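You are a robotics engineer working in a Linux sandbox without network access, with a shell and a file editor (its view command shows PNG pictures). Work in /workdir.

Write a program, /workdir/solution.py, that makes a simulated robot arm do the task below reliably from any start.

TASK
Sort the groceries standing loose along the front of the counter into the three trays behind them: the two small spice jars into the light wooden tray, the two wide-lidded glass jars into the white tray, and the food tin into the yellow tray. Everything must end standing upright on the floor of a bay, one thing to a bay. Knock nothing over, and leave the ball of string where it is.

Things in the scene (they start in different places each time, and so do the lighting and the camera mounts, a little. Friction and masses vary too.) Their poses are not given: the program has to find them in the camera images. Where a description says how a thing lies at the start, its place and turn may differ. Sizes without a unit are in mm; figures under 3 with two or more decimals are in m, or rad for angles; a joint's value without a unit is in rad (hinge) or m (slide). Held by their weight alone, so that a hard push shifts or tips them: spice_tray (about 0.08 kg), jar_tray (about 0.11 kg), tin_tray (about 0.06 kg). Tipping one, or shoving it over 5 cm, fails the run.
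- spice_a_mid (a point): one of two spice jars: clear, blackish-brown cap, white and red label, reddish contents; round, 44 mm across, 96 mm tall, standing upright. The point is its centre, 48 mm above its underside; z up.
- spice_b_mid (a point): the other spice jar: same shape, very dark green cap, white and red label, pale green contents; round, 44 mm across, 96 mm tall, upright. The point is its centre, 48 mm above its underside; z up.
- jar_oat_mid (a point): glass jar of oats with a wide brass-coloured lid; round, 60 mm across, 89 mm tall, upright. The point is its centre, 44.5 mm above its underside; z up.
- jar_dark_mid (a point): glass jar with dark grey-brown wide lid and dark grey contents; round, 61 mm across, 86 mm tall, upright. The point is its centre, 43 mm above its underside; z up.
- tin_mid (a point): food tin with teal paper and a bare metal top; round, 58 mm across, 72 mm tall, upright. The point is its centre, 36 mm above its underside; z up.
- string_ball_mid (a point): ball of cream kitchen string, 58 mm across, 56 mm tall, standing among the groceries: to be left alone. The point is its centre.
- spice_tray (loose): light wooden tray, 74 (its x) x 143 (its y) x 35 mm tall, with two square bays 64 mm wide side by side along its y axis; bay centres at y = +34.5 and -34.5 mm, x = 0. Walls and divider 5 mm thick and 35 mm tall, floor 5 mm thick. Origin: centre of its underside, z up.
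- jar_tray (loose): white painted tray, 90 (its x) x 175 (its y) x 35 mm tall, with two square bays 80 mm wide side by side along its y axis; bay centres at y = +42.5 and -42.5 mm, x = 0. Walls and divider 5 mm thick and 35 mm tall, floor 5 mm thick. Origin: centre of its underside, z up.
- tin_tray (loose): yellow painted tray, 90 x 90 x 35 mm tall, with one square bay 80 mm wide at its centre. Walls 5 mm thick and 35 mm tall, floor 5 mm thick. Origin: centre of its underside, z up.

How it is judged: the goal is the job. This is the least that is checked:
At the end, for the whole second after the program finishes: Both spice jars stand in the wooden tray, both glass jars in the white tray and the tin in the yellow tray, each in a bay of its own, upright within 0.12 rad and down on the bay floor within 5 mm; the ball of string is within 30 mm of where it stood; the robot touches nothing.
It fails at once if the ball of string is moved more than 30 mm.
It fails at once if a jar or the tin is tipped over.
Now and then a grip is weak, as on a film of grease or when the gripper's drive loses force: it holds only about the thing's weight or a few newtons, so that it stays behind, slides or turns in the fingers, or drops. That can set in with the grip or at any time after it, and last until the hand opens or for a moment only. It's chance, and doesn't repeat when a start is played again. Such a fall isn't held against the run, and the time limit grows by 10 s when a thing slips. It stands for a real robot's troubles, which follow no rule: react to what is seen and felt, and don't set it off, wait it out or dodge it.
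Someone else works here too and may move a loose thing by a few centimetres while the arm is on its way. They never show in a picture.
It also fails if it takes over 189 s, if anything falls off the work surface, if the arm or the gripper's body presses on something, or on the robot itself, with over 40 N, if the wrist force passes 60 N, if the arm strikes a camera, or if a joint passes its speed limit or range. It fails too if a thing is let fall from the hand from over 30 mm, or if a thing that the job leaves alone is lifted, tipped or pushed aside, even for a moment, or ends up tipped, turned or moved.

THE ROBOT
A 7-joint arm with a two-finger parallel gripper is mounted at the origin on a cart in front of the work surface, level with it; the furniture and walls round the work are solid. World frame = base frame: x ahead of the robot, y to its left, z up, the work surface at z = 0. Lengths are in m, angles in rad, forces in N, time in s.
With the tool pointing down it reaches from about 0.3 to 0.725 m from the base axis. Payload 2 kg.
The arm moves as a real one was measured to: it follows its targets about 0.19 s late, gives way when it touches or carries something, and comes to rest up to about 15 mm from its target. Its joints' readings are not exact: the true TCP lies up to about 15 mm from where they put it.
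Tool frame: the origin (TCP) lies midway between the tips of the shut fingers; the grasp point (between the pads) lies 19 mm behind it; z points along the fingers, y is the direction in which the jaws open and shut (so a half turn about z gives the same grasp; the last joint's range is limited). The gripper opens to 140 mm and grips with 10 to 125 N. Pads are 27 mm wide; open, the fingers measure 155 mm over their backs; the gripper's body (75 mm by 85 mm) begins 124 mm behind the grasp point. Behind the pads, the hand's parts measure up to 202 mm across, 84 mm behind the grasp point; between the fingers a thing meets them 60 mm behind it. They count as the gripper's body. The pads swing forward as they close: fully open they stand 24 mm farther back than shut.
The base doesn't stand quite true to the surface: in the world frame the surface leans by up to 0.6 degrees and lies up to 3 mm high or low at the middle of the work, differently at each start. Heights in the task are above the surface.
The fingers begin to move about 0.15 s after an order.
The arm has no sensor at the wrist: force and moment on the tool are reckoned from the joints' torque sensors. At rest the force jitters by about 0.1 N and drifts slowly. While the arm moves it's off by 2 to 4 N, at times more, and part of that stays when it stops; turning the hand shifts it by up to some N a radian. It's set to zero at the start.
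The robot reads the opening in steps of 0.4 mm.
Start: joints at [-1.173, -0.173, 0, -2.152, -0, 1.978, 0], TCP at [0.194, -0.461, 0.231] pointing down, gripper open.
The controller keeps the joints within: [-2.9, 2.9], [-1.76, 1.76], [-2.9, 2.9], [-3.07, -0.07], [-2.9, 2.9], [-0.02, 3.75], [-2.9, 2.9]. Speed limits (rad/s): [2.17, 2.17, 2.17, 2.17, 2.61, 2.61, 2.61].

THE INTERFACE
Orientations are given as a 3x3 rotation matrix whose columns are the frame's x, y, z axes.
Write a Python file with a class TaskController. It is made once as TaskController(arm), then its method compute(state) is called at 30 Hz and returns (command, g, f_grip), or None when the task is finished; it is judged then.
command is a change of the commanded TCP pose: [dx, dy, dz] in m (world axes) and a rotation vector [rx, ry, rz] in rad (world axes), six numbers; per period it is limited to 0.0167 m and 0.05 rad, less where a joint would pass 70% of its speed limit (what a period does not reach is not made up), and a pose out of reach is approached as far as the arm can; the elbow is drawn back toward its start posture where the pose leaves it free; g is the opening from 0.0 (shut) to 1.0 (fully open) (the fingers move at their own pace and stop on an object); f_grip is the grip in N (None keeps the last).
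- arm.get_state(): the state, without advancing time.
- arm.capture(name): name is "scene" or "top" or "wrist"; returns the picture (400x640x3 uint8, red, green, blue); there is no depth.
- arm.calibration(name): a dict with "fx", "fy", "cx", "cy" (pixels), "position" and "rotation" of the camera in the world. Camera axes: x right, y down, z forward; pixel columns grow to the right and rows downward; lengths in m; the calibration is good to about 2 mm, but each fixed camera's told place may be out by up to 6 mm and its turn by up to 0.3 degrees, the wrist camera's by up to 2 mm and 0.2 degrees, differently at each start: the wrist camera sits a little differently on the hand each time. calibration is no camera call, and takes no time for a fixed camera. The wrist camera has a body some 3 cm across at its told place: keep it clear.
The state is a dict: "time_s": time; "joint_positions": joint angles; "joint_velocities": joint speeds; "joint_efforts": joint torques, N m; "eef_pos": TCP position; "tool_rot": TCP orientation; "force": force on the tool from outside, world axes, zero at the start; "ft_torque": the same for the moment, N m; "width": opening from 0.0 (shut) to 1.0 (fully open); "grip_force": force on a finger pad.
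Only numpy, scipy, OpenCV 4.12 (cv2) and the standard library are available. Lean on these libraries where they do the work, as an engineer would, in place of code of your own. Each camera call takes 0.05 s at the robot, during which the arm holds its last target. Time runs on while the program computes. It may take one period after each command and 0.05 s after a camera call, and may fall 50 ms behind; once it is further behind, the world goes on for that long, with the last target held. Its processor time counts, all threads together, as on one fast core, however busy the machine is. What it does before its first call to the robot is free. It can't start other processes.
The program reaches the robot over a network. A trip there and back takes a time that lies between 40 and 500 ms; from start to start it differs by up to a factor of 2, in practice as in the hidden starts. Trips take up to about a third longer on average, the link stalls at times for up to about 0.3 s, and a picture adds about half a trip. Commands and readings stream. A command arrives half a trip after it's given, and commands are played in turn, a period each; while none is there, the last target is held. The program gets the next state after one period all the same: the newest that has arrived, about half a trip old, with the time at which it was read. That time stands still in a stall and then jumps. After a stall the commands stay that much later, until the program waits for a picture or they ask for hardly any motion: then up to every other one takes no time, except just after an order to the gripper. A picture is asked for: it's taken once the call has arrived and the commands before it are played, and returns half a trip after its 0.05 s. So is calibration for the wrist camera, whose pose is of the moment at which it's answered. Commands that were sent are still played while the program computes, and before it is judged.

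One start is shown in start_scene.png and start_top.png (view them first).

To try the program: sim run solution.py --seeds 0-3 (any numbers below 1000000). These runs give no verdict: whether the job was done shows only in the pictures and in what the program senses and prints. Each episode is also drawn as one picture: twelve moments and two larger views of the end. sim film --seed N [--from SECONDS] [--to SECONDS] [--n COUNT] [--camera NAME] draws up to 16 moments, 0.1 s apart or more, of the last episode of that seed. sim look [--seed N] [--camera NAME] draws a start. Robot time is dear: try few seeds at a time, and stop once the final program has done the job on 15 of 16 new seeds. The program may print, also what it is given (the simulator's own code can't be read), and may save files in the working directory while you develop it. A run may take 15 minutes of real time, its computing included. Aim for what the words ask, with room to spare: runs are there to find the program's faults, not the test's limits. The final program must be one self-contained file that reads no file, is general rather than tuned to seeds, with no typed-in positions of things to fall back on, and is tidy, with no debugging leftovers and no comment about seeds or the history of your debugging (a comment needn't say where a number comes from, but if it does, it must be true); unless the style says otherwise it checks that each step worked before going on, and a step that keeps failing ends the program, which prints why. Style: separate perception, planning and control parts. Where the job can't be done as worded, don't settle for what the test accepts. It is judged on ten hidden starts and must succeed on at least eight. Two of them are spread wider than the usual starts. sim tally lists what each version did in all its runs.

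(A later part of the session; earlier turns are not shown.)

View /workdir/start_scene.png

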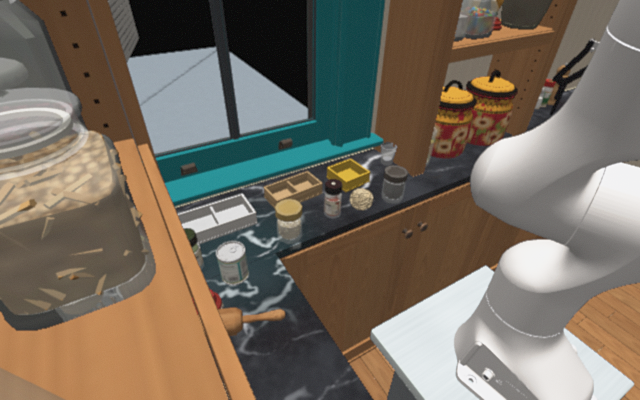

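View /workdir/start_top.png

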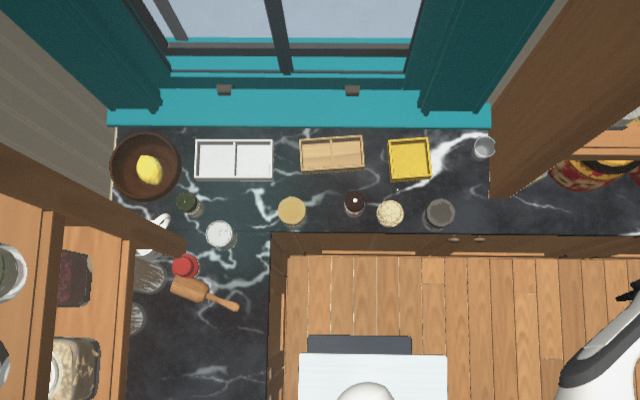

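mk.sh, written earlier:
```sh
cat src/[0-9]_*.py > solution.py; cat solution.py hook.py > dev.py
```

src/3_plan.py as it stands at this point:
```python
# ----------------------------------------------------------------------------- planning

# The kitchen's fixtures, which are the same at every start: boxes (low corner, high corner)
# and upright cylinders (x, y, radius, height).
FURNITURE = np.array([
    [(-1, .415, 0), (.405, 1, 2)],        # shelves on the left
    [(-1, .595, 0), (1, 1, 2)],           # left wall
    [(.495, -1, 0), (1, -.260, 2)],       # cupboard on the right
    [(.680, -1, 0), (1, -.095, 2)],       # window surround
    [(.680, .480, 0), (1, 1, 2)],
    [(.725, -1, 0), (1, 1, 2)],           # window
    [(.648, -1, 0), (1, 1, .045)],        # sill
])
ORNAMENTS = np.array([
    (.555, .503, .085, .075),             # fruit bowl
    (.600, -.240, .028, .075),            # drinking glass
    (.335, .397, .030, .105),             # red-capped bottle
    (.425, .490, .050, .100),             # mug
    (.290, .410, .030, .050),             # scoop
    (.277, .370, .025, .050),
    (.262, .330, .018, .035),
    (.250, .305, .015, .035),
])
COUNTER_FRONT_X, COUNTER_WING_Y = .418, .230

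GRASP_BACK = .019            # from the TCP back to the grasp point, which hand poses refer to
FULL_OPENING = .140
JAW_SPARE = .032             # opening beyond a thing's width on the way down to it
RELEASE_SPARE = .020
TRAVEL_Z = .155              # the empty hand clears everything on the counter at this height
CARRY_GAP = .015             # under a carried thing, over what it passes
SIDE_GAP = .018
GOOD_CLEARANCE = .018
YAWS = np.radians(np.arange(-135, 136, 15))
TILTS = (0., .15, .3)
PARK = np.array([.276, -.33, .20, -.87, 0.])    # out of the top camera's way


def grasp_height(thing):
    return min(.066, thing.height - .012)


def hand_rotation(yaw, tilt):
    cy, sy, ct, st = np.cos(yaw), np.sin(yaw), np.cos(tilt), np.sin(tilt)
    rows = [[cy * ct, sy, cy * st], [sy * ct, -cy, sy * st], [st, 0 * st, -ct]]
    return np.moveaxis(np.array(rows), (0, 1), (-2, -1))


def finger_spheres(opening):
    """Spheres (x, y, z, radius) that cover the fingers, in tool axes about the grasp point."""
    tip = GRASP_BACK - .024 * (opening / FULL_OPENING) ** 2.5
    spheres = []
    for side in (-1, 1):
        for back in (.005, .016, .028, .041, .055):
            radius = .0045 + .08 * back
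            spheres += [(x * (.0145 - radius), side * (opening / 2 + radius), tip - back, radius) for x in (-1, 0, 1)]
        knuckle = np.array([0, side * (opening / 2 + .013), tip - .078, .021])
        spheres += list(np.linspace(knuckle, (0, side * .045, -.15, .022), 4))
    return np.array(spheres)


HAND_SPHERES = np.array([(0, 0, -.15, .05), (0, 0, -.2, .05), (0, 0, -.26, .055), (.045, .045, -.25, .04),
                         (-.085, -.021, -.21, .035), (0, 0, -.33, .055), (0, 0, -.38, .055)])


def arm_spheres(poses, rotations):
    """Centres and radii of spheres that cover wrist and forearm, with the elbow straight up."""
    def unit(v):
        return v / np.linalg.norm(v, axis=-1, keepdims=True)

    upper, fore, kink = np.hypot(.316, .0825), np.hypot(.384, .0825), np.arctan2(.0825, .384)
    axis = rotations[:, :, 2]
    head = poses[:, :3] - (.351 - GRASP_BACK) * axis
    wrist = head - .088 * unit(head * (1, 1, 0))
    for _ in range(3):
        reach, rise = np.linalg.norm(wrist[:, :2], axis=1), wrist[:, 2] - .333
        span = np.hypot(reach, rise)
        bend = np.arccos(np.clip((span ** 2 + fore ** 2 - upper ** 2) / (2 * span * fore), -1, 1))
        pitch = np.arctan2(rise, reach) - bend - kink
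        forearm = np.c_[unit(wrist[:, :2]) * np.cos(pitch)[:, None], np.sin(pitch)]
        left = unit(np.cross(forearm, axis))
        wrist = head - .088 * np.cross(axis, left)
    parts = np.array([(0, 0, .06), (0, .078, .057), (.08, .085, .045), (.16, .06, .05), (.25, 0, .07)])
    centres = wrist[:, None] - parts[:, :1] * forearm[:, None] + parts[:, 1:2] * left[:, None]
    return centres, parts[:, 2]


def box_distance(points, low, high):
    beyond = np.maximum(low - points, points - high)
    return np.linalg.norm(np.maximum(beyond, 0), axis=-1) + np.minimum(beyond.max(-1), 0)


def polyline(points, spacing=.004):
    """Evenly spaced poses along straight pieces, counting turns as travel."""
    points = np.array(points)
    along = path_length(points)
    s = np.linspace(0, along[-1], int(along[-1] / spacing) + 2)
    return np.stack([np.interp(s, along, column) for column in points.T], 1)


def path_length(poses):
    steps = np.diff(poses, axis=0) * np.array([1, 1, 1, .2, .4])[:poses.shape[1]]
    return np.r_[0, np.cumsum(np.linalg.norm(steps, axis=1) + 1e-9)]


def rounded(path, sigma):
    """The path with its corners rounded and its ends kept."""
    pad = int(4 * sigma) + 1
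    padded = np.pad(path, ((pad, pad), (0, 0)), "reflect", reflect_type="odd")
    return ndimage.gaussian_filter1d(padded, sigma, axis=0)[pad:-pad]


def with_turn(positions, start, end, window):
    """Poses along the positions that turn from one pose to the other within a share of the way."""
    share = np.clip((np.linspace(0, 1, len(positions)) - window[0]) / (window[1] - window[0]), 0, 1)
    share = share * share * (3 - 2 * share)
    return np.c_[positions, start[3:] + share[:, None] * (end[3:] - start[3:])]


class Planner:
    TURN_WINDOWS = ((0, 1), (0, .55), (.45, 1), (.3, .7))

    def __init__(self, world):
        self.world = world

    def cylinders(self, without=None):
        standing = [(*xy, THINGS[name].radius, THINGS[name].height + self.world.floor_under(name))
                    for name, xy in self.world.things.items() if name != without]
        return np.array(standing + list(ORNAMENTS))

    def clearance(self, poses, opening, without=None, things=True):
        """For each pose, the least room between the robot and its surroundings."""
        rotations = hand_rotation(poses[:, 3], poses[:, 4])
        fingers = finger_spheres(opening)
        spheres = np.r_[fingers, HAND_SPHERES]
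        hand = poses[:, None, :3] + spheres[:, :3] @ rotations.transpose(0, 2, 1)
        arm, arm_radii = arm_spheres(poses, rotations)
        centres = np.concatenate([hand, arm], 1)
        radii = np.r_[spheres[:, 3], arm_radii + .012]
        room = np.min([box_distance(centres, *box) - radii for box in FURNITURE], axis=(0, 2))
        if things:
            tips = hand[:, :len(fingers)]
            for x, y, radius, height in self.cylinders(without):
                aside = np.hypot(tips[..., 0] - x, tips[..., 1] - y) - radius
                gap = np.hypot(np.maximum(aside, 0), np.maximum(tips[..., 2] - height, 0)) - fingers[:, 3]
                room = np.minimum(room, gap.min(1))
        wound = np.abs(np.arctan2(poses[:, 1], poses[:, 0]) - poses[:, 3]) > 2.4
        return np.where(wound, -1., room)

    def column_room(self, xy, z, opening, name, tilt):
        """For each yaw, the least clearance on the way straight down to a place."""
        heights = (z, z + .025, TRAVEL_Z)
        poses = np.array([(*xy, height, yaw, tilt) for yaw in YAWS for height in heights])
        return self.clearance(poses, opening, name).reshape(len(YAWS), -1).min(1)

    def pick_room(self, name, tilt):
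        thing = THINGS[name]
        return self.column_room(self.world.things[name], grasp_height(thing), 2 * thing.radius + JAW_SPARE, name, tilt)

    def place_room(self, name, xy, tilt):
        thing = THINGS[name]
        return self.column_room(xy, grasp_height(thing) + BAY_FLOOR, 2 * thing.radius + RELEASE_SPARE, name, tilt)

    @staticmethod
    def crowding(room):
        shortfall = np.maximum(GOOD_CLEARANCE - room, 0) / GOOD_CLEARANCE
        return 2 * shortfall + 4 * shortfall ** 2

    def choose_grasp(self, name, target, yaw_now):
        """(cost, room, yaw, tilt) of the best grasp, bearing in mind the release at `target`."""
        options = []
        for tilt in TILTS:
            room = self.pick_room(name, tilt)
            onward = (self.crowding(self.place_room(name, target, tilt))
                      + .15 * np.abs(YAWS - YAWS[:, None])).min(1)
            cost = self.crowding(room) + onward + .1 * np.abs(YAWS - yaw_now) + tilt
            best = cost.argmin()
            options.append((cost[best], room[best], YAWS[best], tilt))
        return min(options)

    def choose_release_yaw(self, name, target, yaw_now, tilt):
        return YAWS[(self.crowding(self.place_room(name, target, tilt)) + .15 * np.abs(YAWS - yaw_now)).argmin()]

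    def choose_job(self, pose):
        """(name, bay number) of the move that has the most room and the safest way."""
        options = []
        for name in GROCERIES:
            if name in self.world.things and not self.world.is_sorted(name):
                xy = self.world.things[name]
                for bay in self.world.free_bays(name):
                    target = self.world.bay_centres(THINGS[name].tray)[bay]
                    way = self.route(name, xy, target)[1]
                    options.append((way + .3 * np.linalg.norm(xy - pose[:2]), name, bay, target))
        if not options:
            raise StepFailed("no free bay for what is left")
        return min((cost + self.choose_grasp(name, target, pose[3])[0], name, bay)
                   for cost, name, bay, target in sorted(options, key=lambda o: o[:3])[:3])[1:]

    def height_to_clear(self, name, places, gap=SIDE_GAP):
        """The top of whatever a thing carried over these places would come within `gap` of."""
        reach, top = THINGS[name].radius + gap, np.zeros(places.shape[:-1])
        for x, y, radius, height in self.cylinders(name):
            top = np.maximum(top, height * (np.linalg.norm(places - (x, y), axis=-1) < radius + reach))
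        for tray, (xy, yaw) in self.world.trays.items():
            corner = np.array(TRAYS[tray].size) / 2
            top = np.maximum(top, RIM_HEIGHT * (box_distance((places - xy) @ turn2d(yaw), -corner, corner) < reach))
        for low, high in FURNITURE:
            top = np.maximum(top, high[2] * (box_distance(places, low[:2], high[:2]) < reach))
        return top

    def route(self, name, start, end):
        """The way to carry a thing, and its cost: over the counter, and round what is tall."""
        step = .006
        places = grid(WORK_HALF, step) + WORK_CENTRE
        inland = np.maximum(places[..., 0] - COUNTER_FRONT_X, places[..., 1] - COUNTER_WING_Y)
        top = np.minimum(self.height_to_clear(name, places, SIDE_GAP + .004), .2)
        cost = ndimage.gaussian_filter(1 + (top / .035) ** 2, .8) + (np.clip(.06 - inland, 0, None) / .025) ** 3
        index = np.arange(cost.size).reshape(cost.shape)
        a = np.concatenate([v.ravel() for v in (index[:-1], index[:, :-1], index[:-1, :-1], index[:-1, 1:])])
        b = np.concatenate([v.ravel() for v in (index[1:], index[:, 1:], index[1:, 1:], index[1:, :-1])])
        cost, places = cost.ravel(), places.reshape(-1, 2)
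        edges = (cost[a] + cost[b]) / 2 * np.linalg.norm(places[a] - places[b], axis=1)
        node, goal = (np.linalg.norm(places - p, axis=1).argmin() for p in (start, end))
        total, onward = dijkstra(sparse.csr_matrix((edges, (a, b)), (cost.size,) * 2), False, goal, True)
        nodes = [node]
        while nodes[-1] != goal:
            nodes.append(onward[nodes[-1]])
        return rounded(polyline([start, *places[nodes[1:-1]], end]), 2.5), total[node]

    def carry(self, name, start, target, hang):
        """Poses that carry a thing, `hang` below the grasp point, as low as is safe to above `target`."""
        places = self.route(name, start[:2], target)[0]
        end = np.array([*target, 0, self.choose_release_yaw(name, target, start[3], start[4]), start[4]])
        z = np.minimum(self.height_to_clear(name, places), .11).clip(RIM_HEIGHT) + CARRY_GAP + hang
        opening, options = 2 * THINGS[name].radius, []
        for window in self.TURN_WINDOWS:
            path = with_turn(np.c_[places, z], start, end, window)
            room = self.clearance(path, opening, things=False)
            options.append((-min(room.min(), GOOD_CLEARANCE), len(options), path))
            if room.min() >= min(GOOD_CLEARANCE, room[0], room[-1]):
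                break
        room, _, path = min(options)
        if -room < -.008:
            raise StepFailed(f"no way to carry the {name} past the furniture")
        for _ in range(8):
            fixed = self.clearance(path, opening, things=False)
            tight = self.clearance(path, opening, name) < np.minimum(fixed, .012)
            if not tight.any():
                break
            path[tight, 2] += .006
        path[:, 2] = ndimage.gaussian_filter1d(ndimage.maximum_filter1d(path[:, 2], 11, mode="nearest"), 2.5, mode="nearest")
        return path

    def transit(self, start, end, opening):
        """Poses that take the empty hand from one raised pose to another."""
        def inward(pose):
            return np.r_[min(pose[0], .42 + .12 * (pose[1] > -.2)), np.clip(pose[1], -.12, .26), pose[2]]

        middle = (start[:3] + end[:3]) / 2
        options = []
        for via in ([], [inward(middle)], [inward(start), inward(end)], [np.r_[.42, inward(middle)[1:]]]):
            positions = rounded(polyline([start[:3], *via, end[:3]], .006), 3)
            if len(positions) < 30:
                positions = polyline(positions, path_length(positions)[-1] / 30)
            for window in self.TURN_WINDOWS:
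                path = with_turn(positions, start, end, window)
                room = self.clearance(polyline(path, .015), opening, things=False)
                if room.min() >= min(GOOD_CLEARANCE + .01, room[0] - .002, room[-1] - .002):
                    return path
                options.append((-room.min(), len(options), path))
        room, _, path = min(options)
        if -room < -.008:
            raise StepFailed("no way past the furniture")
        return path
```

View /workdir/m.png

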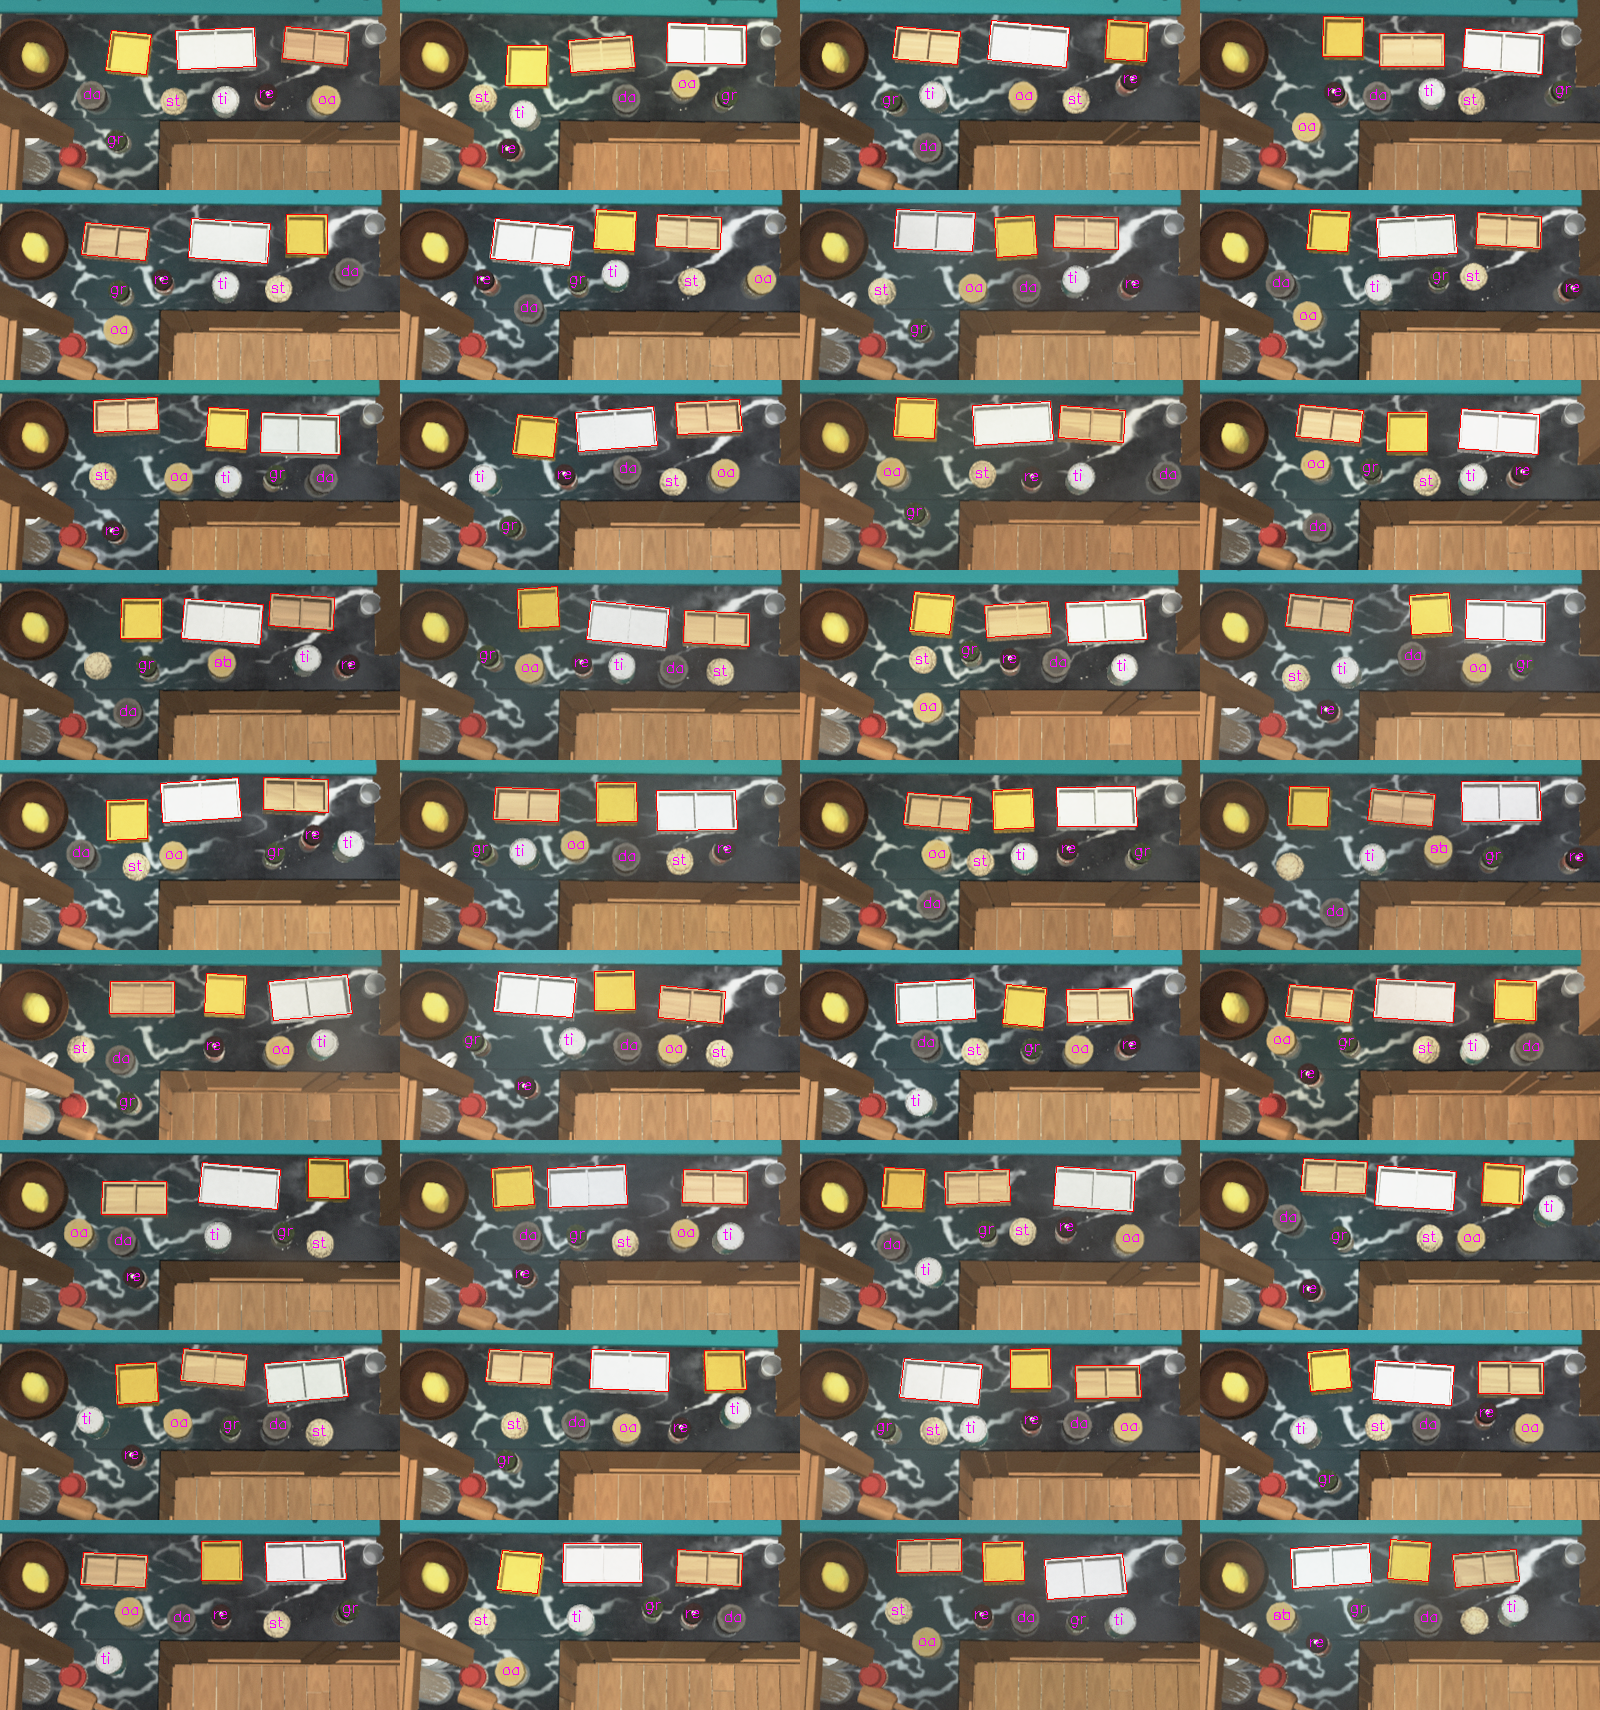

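```bash
cd /workdir; python3 - <<'E'
s=open('src/3_plan.py').read()
s=s.replace("TILTS = (0., .15, .3)","TILTS = (0., .15, .3, .45)")
s=s.replace("def route(self, name, start, end):","def route(self, name, start, end, penalty=None):")
s=s.replace("""        index = np.arange(cost.size)""","""        if penalty:
            coarse = penalty(places[::4, ::4].reshape(-1, 2)).reshape(places[::4, ::4].shape[:2])
            cost += ndimage.map_coordinates(coarse, np.indices(cost.shape) / 4, order=1, mode="nearest")
        index = np.arange(cost.size)""")
a=s.index("        places = self.route(name, start[:2], target)[0]");b=s.index("        for _ in range(8):")
s=s[:a]+'''        opening, release_yaw = 2 * THINGS[name].radius, self.choose_release_yaw(name, target, start[3], start[4])

        def poses_over(places, z):
            gone, left = (np.linalg.norm(places - end, axis=1) for end in (start[:2], target))
            yaw = start[3] + (release_yaw - start[3]) * gone / (gone + left + 1e-9)
            return np.c_[places, np.broadcast_to(z, yaw.shape), yaw, np.full_like(yaw, start[4])]

        def penalty(places):
            return 3 * self.crowding(self.clearance(poses_over(places, hang + .05), opening, things=False) - .006)

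        places = self.route(name, start[:2], target, penalty)[0]
        path = poses_over(places, np.clip(self.height_to_clear(name, places), RIM_HEIGHT, .11) + CARRY_GAP + hang)
        fixed = self.clearance(path, opening, things=False)
        if fixed.min() < -.008:
            raise StepFailed(f"no way to carry the {name} past the furniture")
'''+s[b:]
s=s.replace("""            fixed = self.clearance(path, opening, things=False)
            tight = self.clearance(path, opening, name) < np.minimum(fixed, .012)""","""            tight = self.clearance(path, opening, name) < np.minimum(fixed - .002, .012)""")
s=s.replace("return 2 * shortfall + 4 * shortfall ** 2","return 2 * shortfall + 4 * shortfall ** 2").replace("GOOD_CLEARANCE = .018","GOOD_CLEARANCE = .020")
open('src/3_plan.py','w').write(s)
E
sh mk.sh; python3 t2.py | cut -c1-250
```

View /workdir/m.png

```text
0 [] 1.4 1.1 | red y -59> -59 t0.00 r48/34/36/25 h 49 | oat y -59> -59 t0.00 r39/49/44/28 h 49 | tin y -59> -59 t0.00 r50/46/31/31 h 49 | dar y  90>  90 t0.30 r31/20/27/28 h 71 | gre y  59> -89 t0.00 r33/20/20/23 h 71  23
1 [] 1.3 1.1 | oat y -59> -59 t0.00 r56/27/29/20 h 49 | tin y -29> -29 t0.00 r19/19/19/22 h 49 | gre y -29> -29 t0.00 r22/32/32/47 h 49 | dar y -59> -59 t0.00 r43/28/20/20 h 49 | red y 105> 105 t0.15 r20/25/30/33 h 49  42
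2 [] 1.3 1.1 | oat y -59> -59 t0.00 r58/57/54/24 h 49 | gre y  75>  75 t0.30 r22/21/29/25 h 49 | red y  75>  75 t0.00 r29/29/29/29 h 71 | dar y  45>  45 t0.00 r43/30/26/21 h 87 | tin y -14> -14 t0.15 r32/49/33/20 h 70  33
3 [] 1.2 1.0 | red y -59> -59 t0.00 r32/28/24/38 h 49 | gre y -75> -75 t0.15 r36/36/33/27 h 49 | dar y -75> -75 t0.00 r42/42/38/29 h 87 | tin y -59> -15 t0.00 r43/21/37/23 h 59 | oat y  90>  45 t0.15 r35/21/24/19 h 71  32
4 [] 1.2 1.0 | red y -59> -59 t0.00 r48/54/35/35 h 49 | tin y -45> -45 t0.00 r35/45/40/23 h 49 | dar y -90> -90 t0.00 r22/23/23/34 h 71 | gre y  29> 104 t0.15 r43/23/25/23 h115 | oat y  90>  90 t0.00 r23/23/23/29 h 49  42
5 [] 1.2 1.1 | tin y -29> -29 t0.00 r54/21/27/22 h 49 | dar y -29> -29 t0.00 r32/25/30/37 h 49 | gre y -29> -29 t0.00 r45/31/32/28 h 49 | oat y -59>  59 t0.15 r24/25/15/24 h 71 | red y  75> -89 t0.45 r22/20/30/21 h 71  30
6 [] 1.2 1.0 | red y -59> -59 t0.00 r37/38/37/23 h 49 | tin y -59> -59 t0.00 r36/57/41/23 h 49 | oat y -45> -45 t0.00 r58/40/51/20 h 49 | dar y  45>  45 t0.00 r50/64/26/18 h108 | gre y  59>  59 t0.00 r26/23/24/21 h 49  31
7 [] 1.2 1.1 | red y -59> -59 t0.15 r28/28/28/21 h 49 | tin y -29> -29 t0.00 r23/56/37/22 h 49 | gre y -59> -59 t0.00 r44/31/22/17 h 49 | oat y  90>  90 t0.15 r34/17/27/24 h 49 | dar y  90>  75 t0.45 r11/11/21/21 h 49  50
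8 [] 1.2 1.0 | dar y -59> -59 t0.00 r52/46/34/34 h 49 | tin y -59> -59 t0.00 r34/45/47/27 h 49 | gre y -14> -14 t0.00 r45/77/25/22 h 49 | oat y -59> -59 t0.00 r43/78/30/27 h 49 | red y  90>  60 t0.15 r47/21/20/13 h 49  34
9 [] 1.2 1.0 | dar y -59> -59 t0.00 r61/37/54/27 h 49 | red y -29> -29 t0.00 r47/98/24/21 h 71 | oat y -45> -45 t0.00 r24/37/26/20 h 71 | tin y 105> 105 t0.45 r25/17/23/42 h 49 | gre y  90> -59 t0.30 r42/20/25/14 h 71  21
10 [] 1.2 1.1 | red y -59> -59 t0.00 r48/44/37/23 h 49 | tin y -14> -14 t0.00 r43/80/30/25 h 49 | dar y -45> -45 t0.15 r21/21/21/22 h 49 | oat y  75>  75 t0.30 r24/19/27/21 h 49 | gre y  90>  90 t0.00 r20/20/20/26 h 71  25
11 [] 1.2 1.1 | gre y -59> -59 t0.00 r48/53/49/28 h 49 | tin y -59> -59 t0.00 r43/43/53/34 h 49 | oat y   0>   0 t0.15 r26/26/28/62 h 71 | red y  59>  59 t0.00 r46/77/22/22 h115 | dar y  75>  75 t0.00 r22/19/20/20 h 71  20
12 [] 1.2 1.0 | red y -75> -75 t0.00 r32/32/26/21 h 87 | oat y -75> -75 t0.00 r13/118/71/36 h 49 | tin y -75> -75 t0.00 r50/33/30/26 h 49 | gre y -59> -59 t0.00 r45/38/22/19 h 49 | dar y -29> -59 t0.00 r31/31/28/25 h 49  55
13 [] 1.2 1.0 | dar y -59> -59 t0.00 r61/47/59/44 h 49 | oat y -75> -75 t0.00 r27/27/22/29 h 49 | red y -75> -75 t0.00 r45/39/23/35 h 87 | tin y -14> -14 t0.00 r49/51/49/25 h 49 | gre y  75> -89 t0.45 r34/26/29/24 h 71  31
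14 [] 1.2 1.0 | red y -59> -59 t0.00 r48/29/36/39 h 49 | dar y -59> -59 t0.00 r43/64/60/35 h 49 | gre y -59> -59 t0.00 r40/52/25/25 h 49 | tin y -45> -45 t0.00 r39/36/38/21 h 49 | oat y -29> -59 t0.00 r30/32/19/20 h 49  20
15 [] 1.2 1.0 | oat y -59> -59 t0.00 r58/52/33/32 h 49 | tin y -45> -45 t0.00 r51/46/25/22 h 49 | red y -29> -29 t0.00 r33/33/31/35 h 49 | dar y -59> -59 t0.00 r43/46/22/22 h110 | gre y  75>  75 t0.15 r22/23/22/20 h115  26
16 [] 1.2 1.0 | red y -59> -15 t0.15 r47/21/37/23 h 49 | oat y -45> -45 t0.00 r39/26/54/21 h 49 | tin y -90> -90 t0.00 r21/21/20/24 h 49 | gre y -45> -45 t0.00 r24/121/17/12 h 49 | dar y  90>  60 t0.45 r12/12/21/15 h 71  49
17 [] 1.2 1.1 | dar y -59> -59 t0.00 r61/40/48/33 h 49 | tin y -75> -30 t0.00 r26/26/24/25 h 49 | gre y  90>  90 t0.45 r22/20/33/24 h 49 | oat y  90>  90 t0.00 r45/61/24/22 h105 | red y  59>  59 t0.00 r23/23/24/24 h 71  41
18 [] 1.3 1.1 | tin y -59> -59 t0.00 r61/41/48/28 h 49 | red y -59> -59 t0.00 r45/73/42/40 h 71 | oat y -59> -59 t0.00 r32/25/32/26 h 71 | gre y -59> -59 t0.00 r22/22/16/19 h 71 | dar y -45> -59 t0.00 r23/25/25/25 h 71  28
19 [] 1.2 1.0 | oat y -45> -45 t0.00 r58/42/29/20 h 49 | gre y -45> -45 t0.00 r45/58/57/38 h 49 | tin y  75>  75 t0.15 r45/52/27/22 h 49 | red y -59> -74 t0.15 r20/20/20/28 h 49 | dar y -45> -45 t0.00 r32/32/17/17 h 49  26
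20 [] 1.2 1.0 | oat y -59> -59 t0.00 r58/52/47/31 h 49 | red y -59> -59 t0.00 r48/140/67/32 h 49 | tin y -45> -45 t0.00 r35/29/35/23 h 49 | dar y  14> -89 t0.00 r28/21/25/23 h 49 | gre y -29> -59 t0.00 r27/29/23/23 h 49  32
21 [] 1.2 1.1 | tin y -29> -29 t0.00 r63/30/26/22 h 49 | dar y -45> -45 t0.00 r58/19/31/29 h 49 | red y -29> -29 t0.00 r28/28/24/54 h 49 | oat y -59> -59 t0.00 r46/40/23/20 h105 | gre y  90> -89 t0.45 r14/ 6/18/22 h 49  39
22 [] 1.2 1.0 | red y -59> -59 t0.00 r40/42/42/43 h 49 | dar y -75> -75 t0.00 r30/30/30/30 h 49 | gre y -75> -75 t0.00 r45/52/23/34 h 49 | tin y  90>  90 t0.00 r24/19/24/42 h 70 | oat y  90>  90 t0.15 r48/20/31/35 h 71  42
23 [] 1.2 1.1 | tin y -59> -59 t0.00 r74/45/25/30 h 49 | gre y -59> -59 t0.00 r43/54/37/40 h 49 | dar y -59> -59 t0.00 r40/28/44/35 h 49 | red y  90>  90 t0.15 r45/24/15/19 h115 | oat y  75>  75 t0.45 r13/13/24/30 h 49  51
24 [] 1.2 1.0 | gre y -59> -59 t0.00 r48/23/40/55 h 49 | dar y  45>  45 t0.00 r28/28/28/25 h 49 | red y  75>  75 t0.15 r36/59/27/29 h 49 | tin y -29> -29 t0.15 r38/63/32/18 h 49 | oat y  90>  90 t0.45 r 9/ 9/21/24 h 49  28
25 [] 1.2 1.0 | oat y -59> -59 t0.00 r58/39/52/23 h 49 | dar y -29> -59 t0.00 r28/28/28/27 h 49 | gre y -59> -59 t0.00 r45/37/34/30 h 71 | tin y  45>  45 t0.15 r43/52/20/20 h 70 | red y -29> -89 t0.00 r21/24/22/25 h 71  25
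26 [] 1.2 1.0 | oat y -59> -59 t0.00 r45/46/44/32 h 49 | gre y -59> -59 t0.00 r43/30/50/30 h 49 | red y -59> -59 t0.00 r40/33/24/24 h 71 | tin y  90>  90 t0.15 r45/32/25/23 h 49 | dar y  90>  90 t0.30 r26/21/28/24 h 71  28
27 [] 1.2 1.0 | oat y -59> -59 t0.00 r58/26/54/31 h 49 | gre y -29> -29 t0.00 r46/36/55/20 h 49 | tin y -45> -45 t0.30 r27/27/30/22 h 49 | dar y  75>  75 t0.45 r36/24/34/26 h 49 | red y 105>  60 t0.30 r45/26/27/14 h 49  40
28 [] 1.2 1.0 | dar y -59> -59 t0.00 r61/39/49/35 h 49 | gre y -45> -45 t0.00 r49/39/52/19 h 49 | oat y -59> -59 t0.00 r50/84/20/21 h 71 | tin y  75>  75 t0.45 r21/25/38/37 h 49 | red y  45>  45 t0.00 r44/41/19/15 h 49  19
29 [] 1.2 1.0 | oat y -45> -45 t0.00 r58/30/25/20 h 49 | tin y   0> -29 t0.00 r20/20/20/20 h 49 | red y -29> -29 t0.00 r20/70/35/22 h 49 | dar y  45>  45 t0.00 r43/66/24/18 h 49 | gre y 135>  60 t0.30 r26/22/27/14 h 71  37
30 [] 1.2 1.0 | red y -59> -59 t0.00 r48/34/26/41 h 49 | dar y -59> -59 t0.00 r45/44/49/34 h 49 | tin y -45> -15 t0.00 r53/20/44/27 h 49 | oat y -59> -59 t0.00 r44/36/23/23 h105 | gre y 105> -89 t0.45 r23/29/24/25 h 71  36
31 [] 1.2 1.0 | red y -59> -59 t0.00 r48/22/30/33 h 49 | dar y -59> -59 t0.00 r51/43/65/40 h 49 | tin y  59>  30 t0.15 r27/23/25/21 h 49 | oat y  45>  45 t0.00 r46/64/27/19 h 71 | gre y -29> -74 t0.00 r32/30/18/24 h 71  24
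32 [] 1.2 1.0 | red y -59> -59 t0.00 r48/30/33/26 h 49 | dar y -45> -45 t0.00 r34/32/44/21 h 49 | oat y -45> -45 t0.00 r21/21/20/17 h105 | tin y  90>  30 t0.15 r20/21/39/22 h119 | gre y   0>  74 t0.30 r27/27/23/25 h 71  33
33 [] 1.2 1.0 | red y -59> -59 t0.00 r48/21/29/31 h 49 | gre y -59> -59 t0.00 r43/92/13/21 h 49 | dar y -45> -45 t0.00 r21/31/31/23 h 49 | tin y  14>  14 t0.15 r55/81/22/21 h 49 | oat y 105>  60 t0.15 r21/24/32/20 h119  53
34 [] 1.2 1.0 | dar y -59> -59 t0.00 r61/39/24/29 h 49 | red y -14> -14 t0.00 r45/54/48/24 h 49 | tin y -29> -29 t0.00 r42/21/31/24 h110 | gre y -45> -45 t0.00 r45/29/20/14 h115 | oat y -14> -44 t0.00 r30/24/25/20 h 49  50
35 [] 1.2 1.0 | dar y -59> -59 t0.00 r61/48/40/21 h 49 | gre y -59> -59 t0.00 r45/32/48/36 h 49 | tin y -45> -30 t0.00 r43/28/34/22 h 70 | red y  75>  75 t0.00 r28/28/22/22 h 71 | oat y 105> 105 t0.45 r22/15/23/24 h 49  45
```

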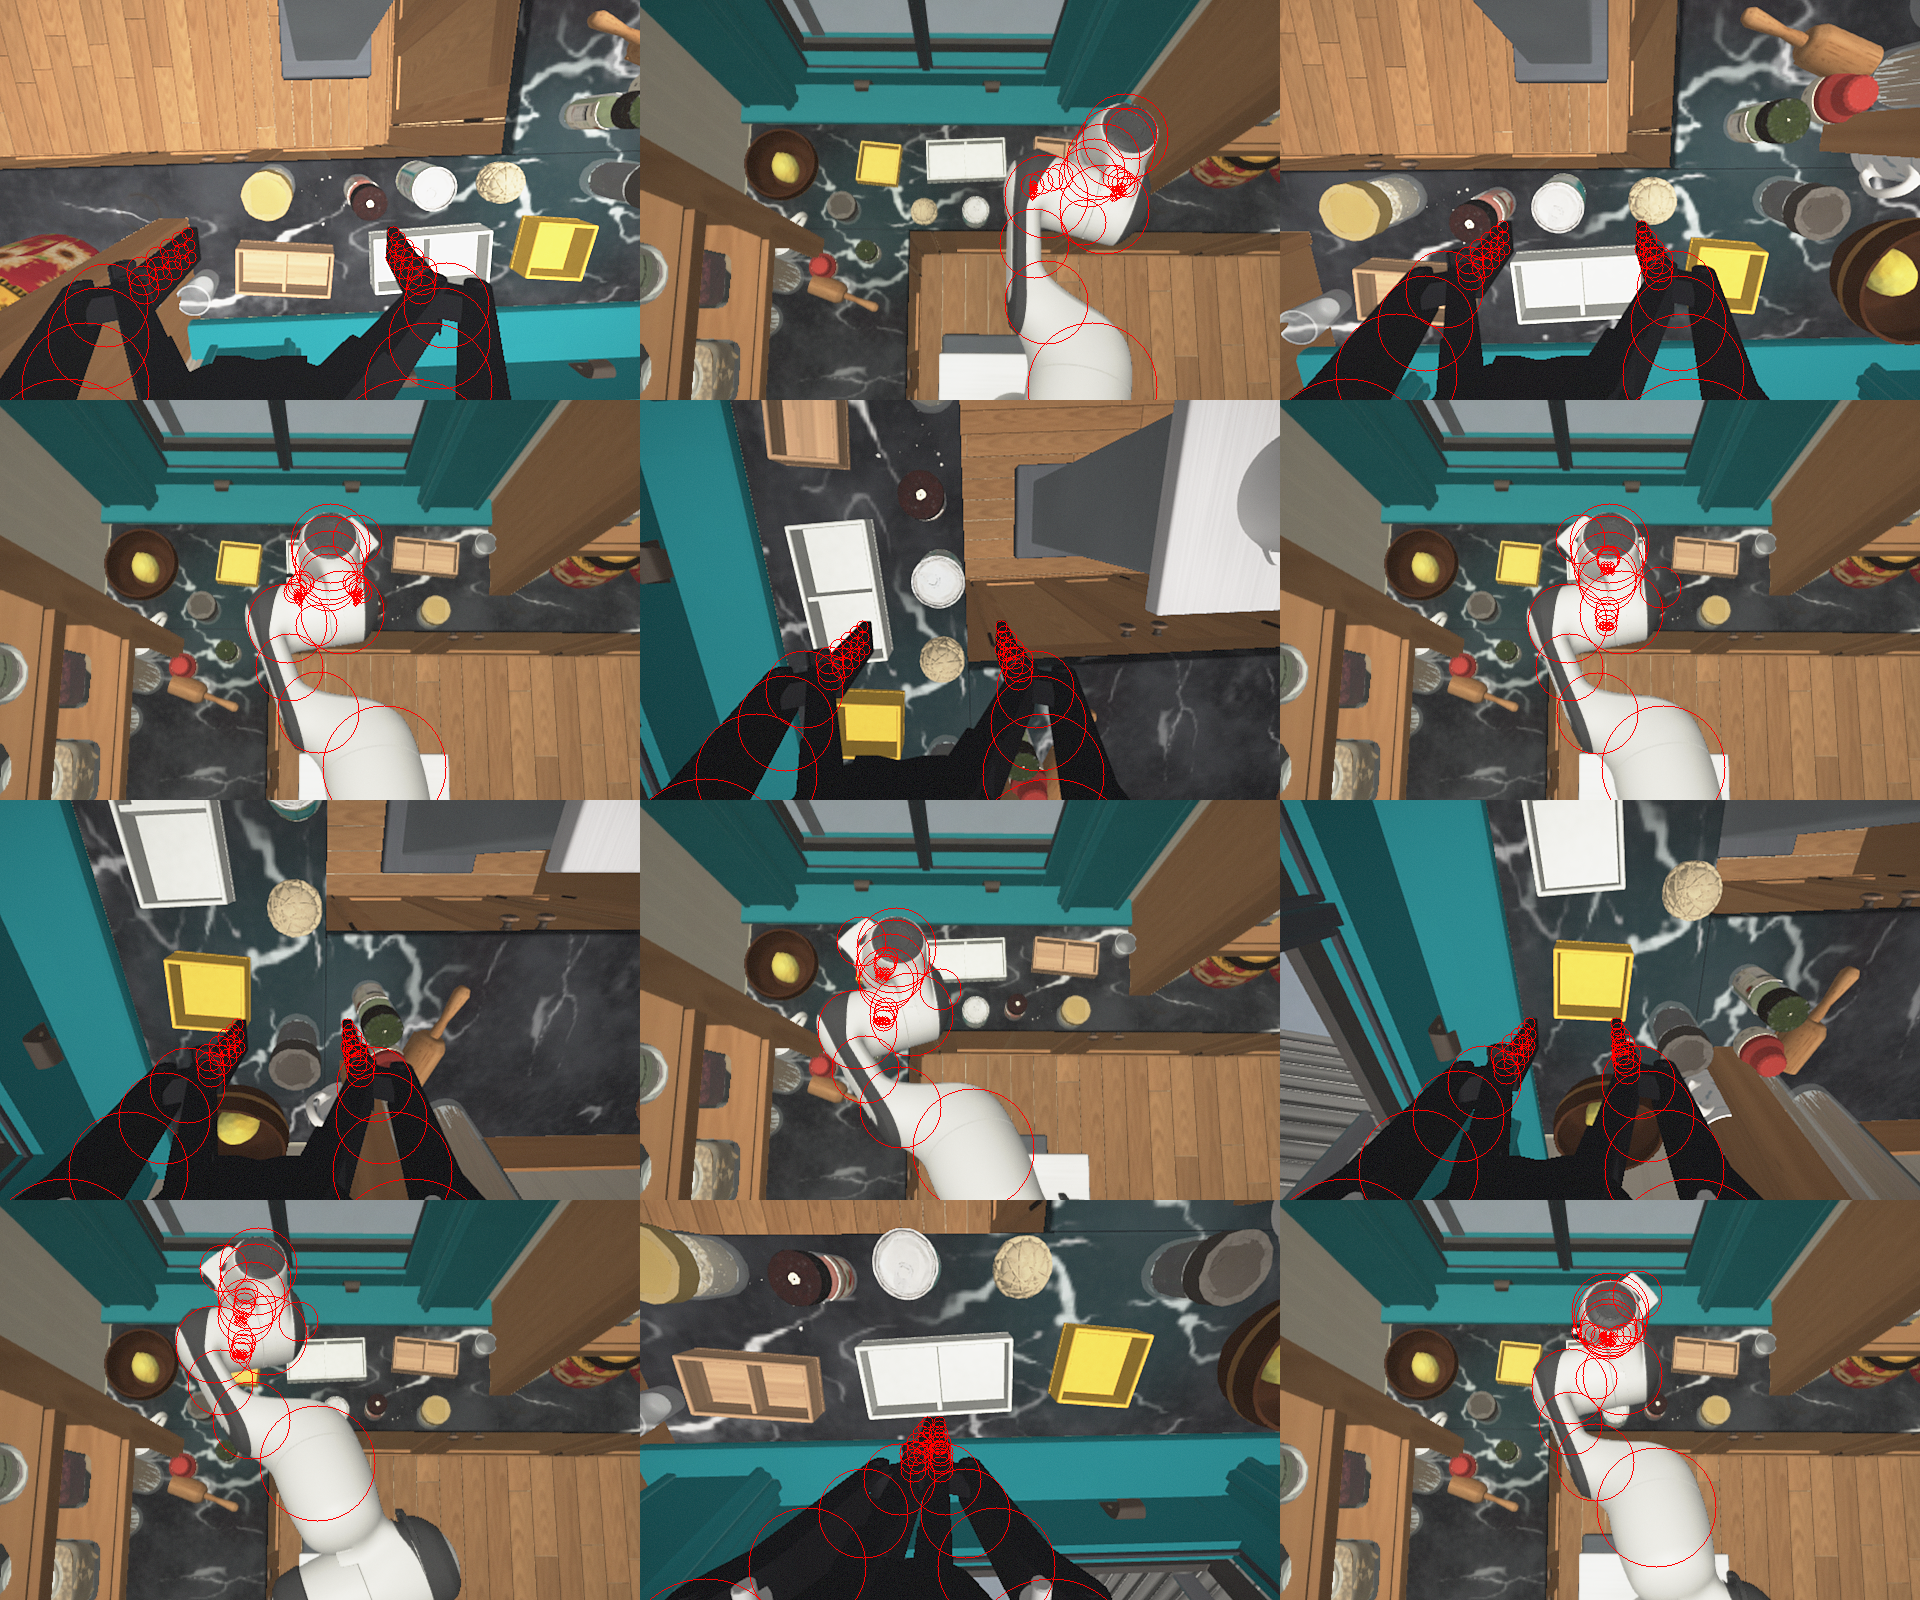

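```bash
cd /workdir; python3 - <<'E'
s=open('src/3_plan.py').read()
s=s.replace("""        knuckle = np""","""        spheres += [(x, side * (opening / 2 + .006), tip - .068, .009) for x in (-.012, .012)]
        knuckle = np""")
open('src/3_plan.py','w').write(s)
E
sh mk.sh; time sim run dev.py --seeds 0-1
```

```text
seed 0: ran (96.43 s, 8.76 s of it while the program computed)
  peaks (forces smoothed over 0.04 s; joint_speed as a share of its limit): {'wrist_N': 5.66, 'joint_speed': 0.3}
  printed:
       5.2 s  [dev] white tray moved [ -2.9 -13.1]
      19.2 s  down at 3.7 True
      21.4 s  red spice stands in the wooden tray
      29.7 s  the oat jar slipped
      48.3 s  down at 1.8 True
      50.6 s  oat jar stands in the white tray
      57.7 s  the tin slipped
      72.7 s  the tin slipped
      83.8 s  the tin is not where it was seen
      94.1 s  the tin is not where it was seen
      95.0 s  giving up: the tin is not where it was seen
    [dev] log /workdir/d/run_4217c466.pkl
seed 1: ran (105.94 s, 8.93 s of it while the program computed)
  peaks (forces smoothed over 0.04 s; joint_speed as a share of its limit): {'wrist_N': 5.37, 'joint_speed': 0.56}
  printed:
      15.3 s  down at -3.2 False
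      17.5 s  oat jar stands in the white tray
      32.5 s  down at 0.3 True
      34.7 s  green spice stands in the wooden tray
      42.9 s  the dark jar slipped
      62.6 s  down at 3.8 True
      64.8 s  tin stands in the yellow tray
      77.7 s  the red spice slipped
      87.5 s  the dark jar is not where it was seen
      95.6 s  the dark jar is not where it was seen
     103.7 s  the dark jar is not where it was seen
     104.4 s  giving up: the dark jar is not where it was seen
    [dev] log /workdir/d/run_4217c466.pkl
seed 0 drawn, picture: /workdir/pics/film_4_0.png
seed 1 drawn, picture: /workdir/pics/film_4_1.png
2 run

real	3m8.048s
user	0m0.032s
sys	0m0.000s
```

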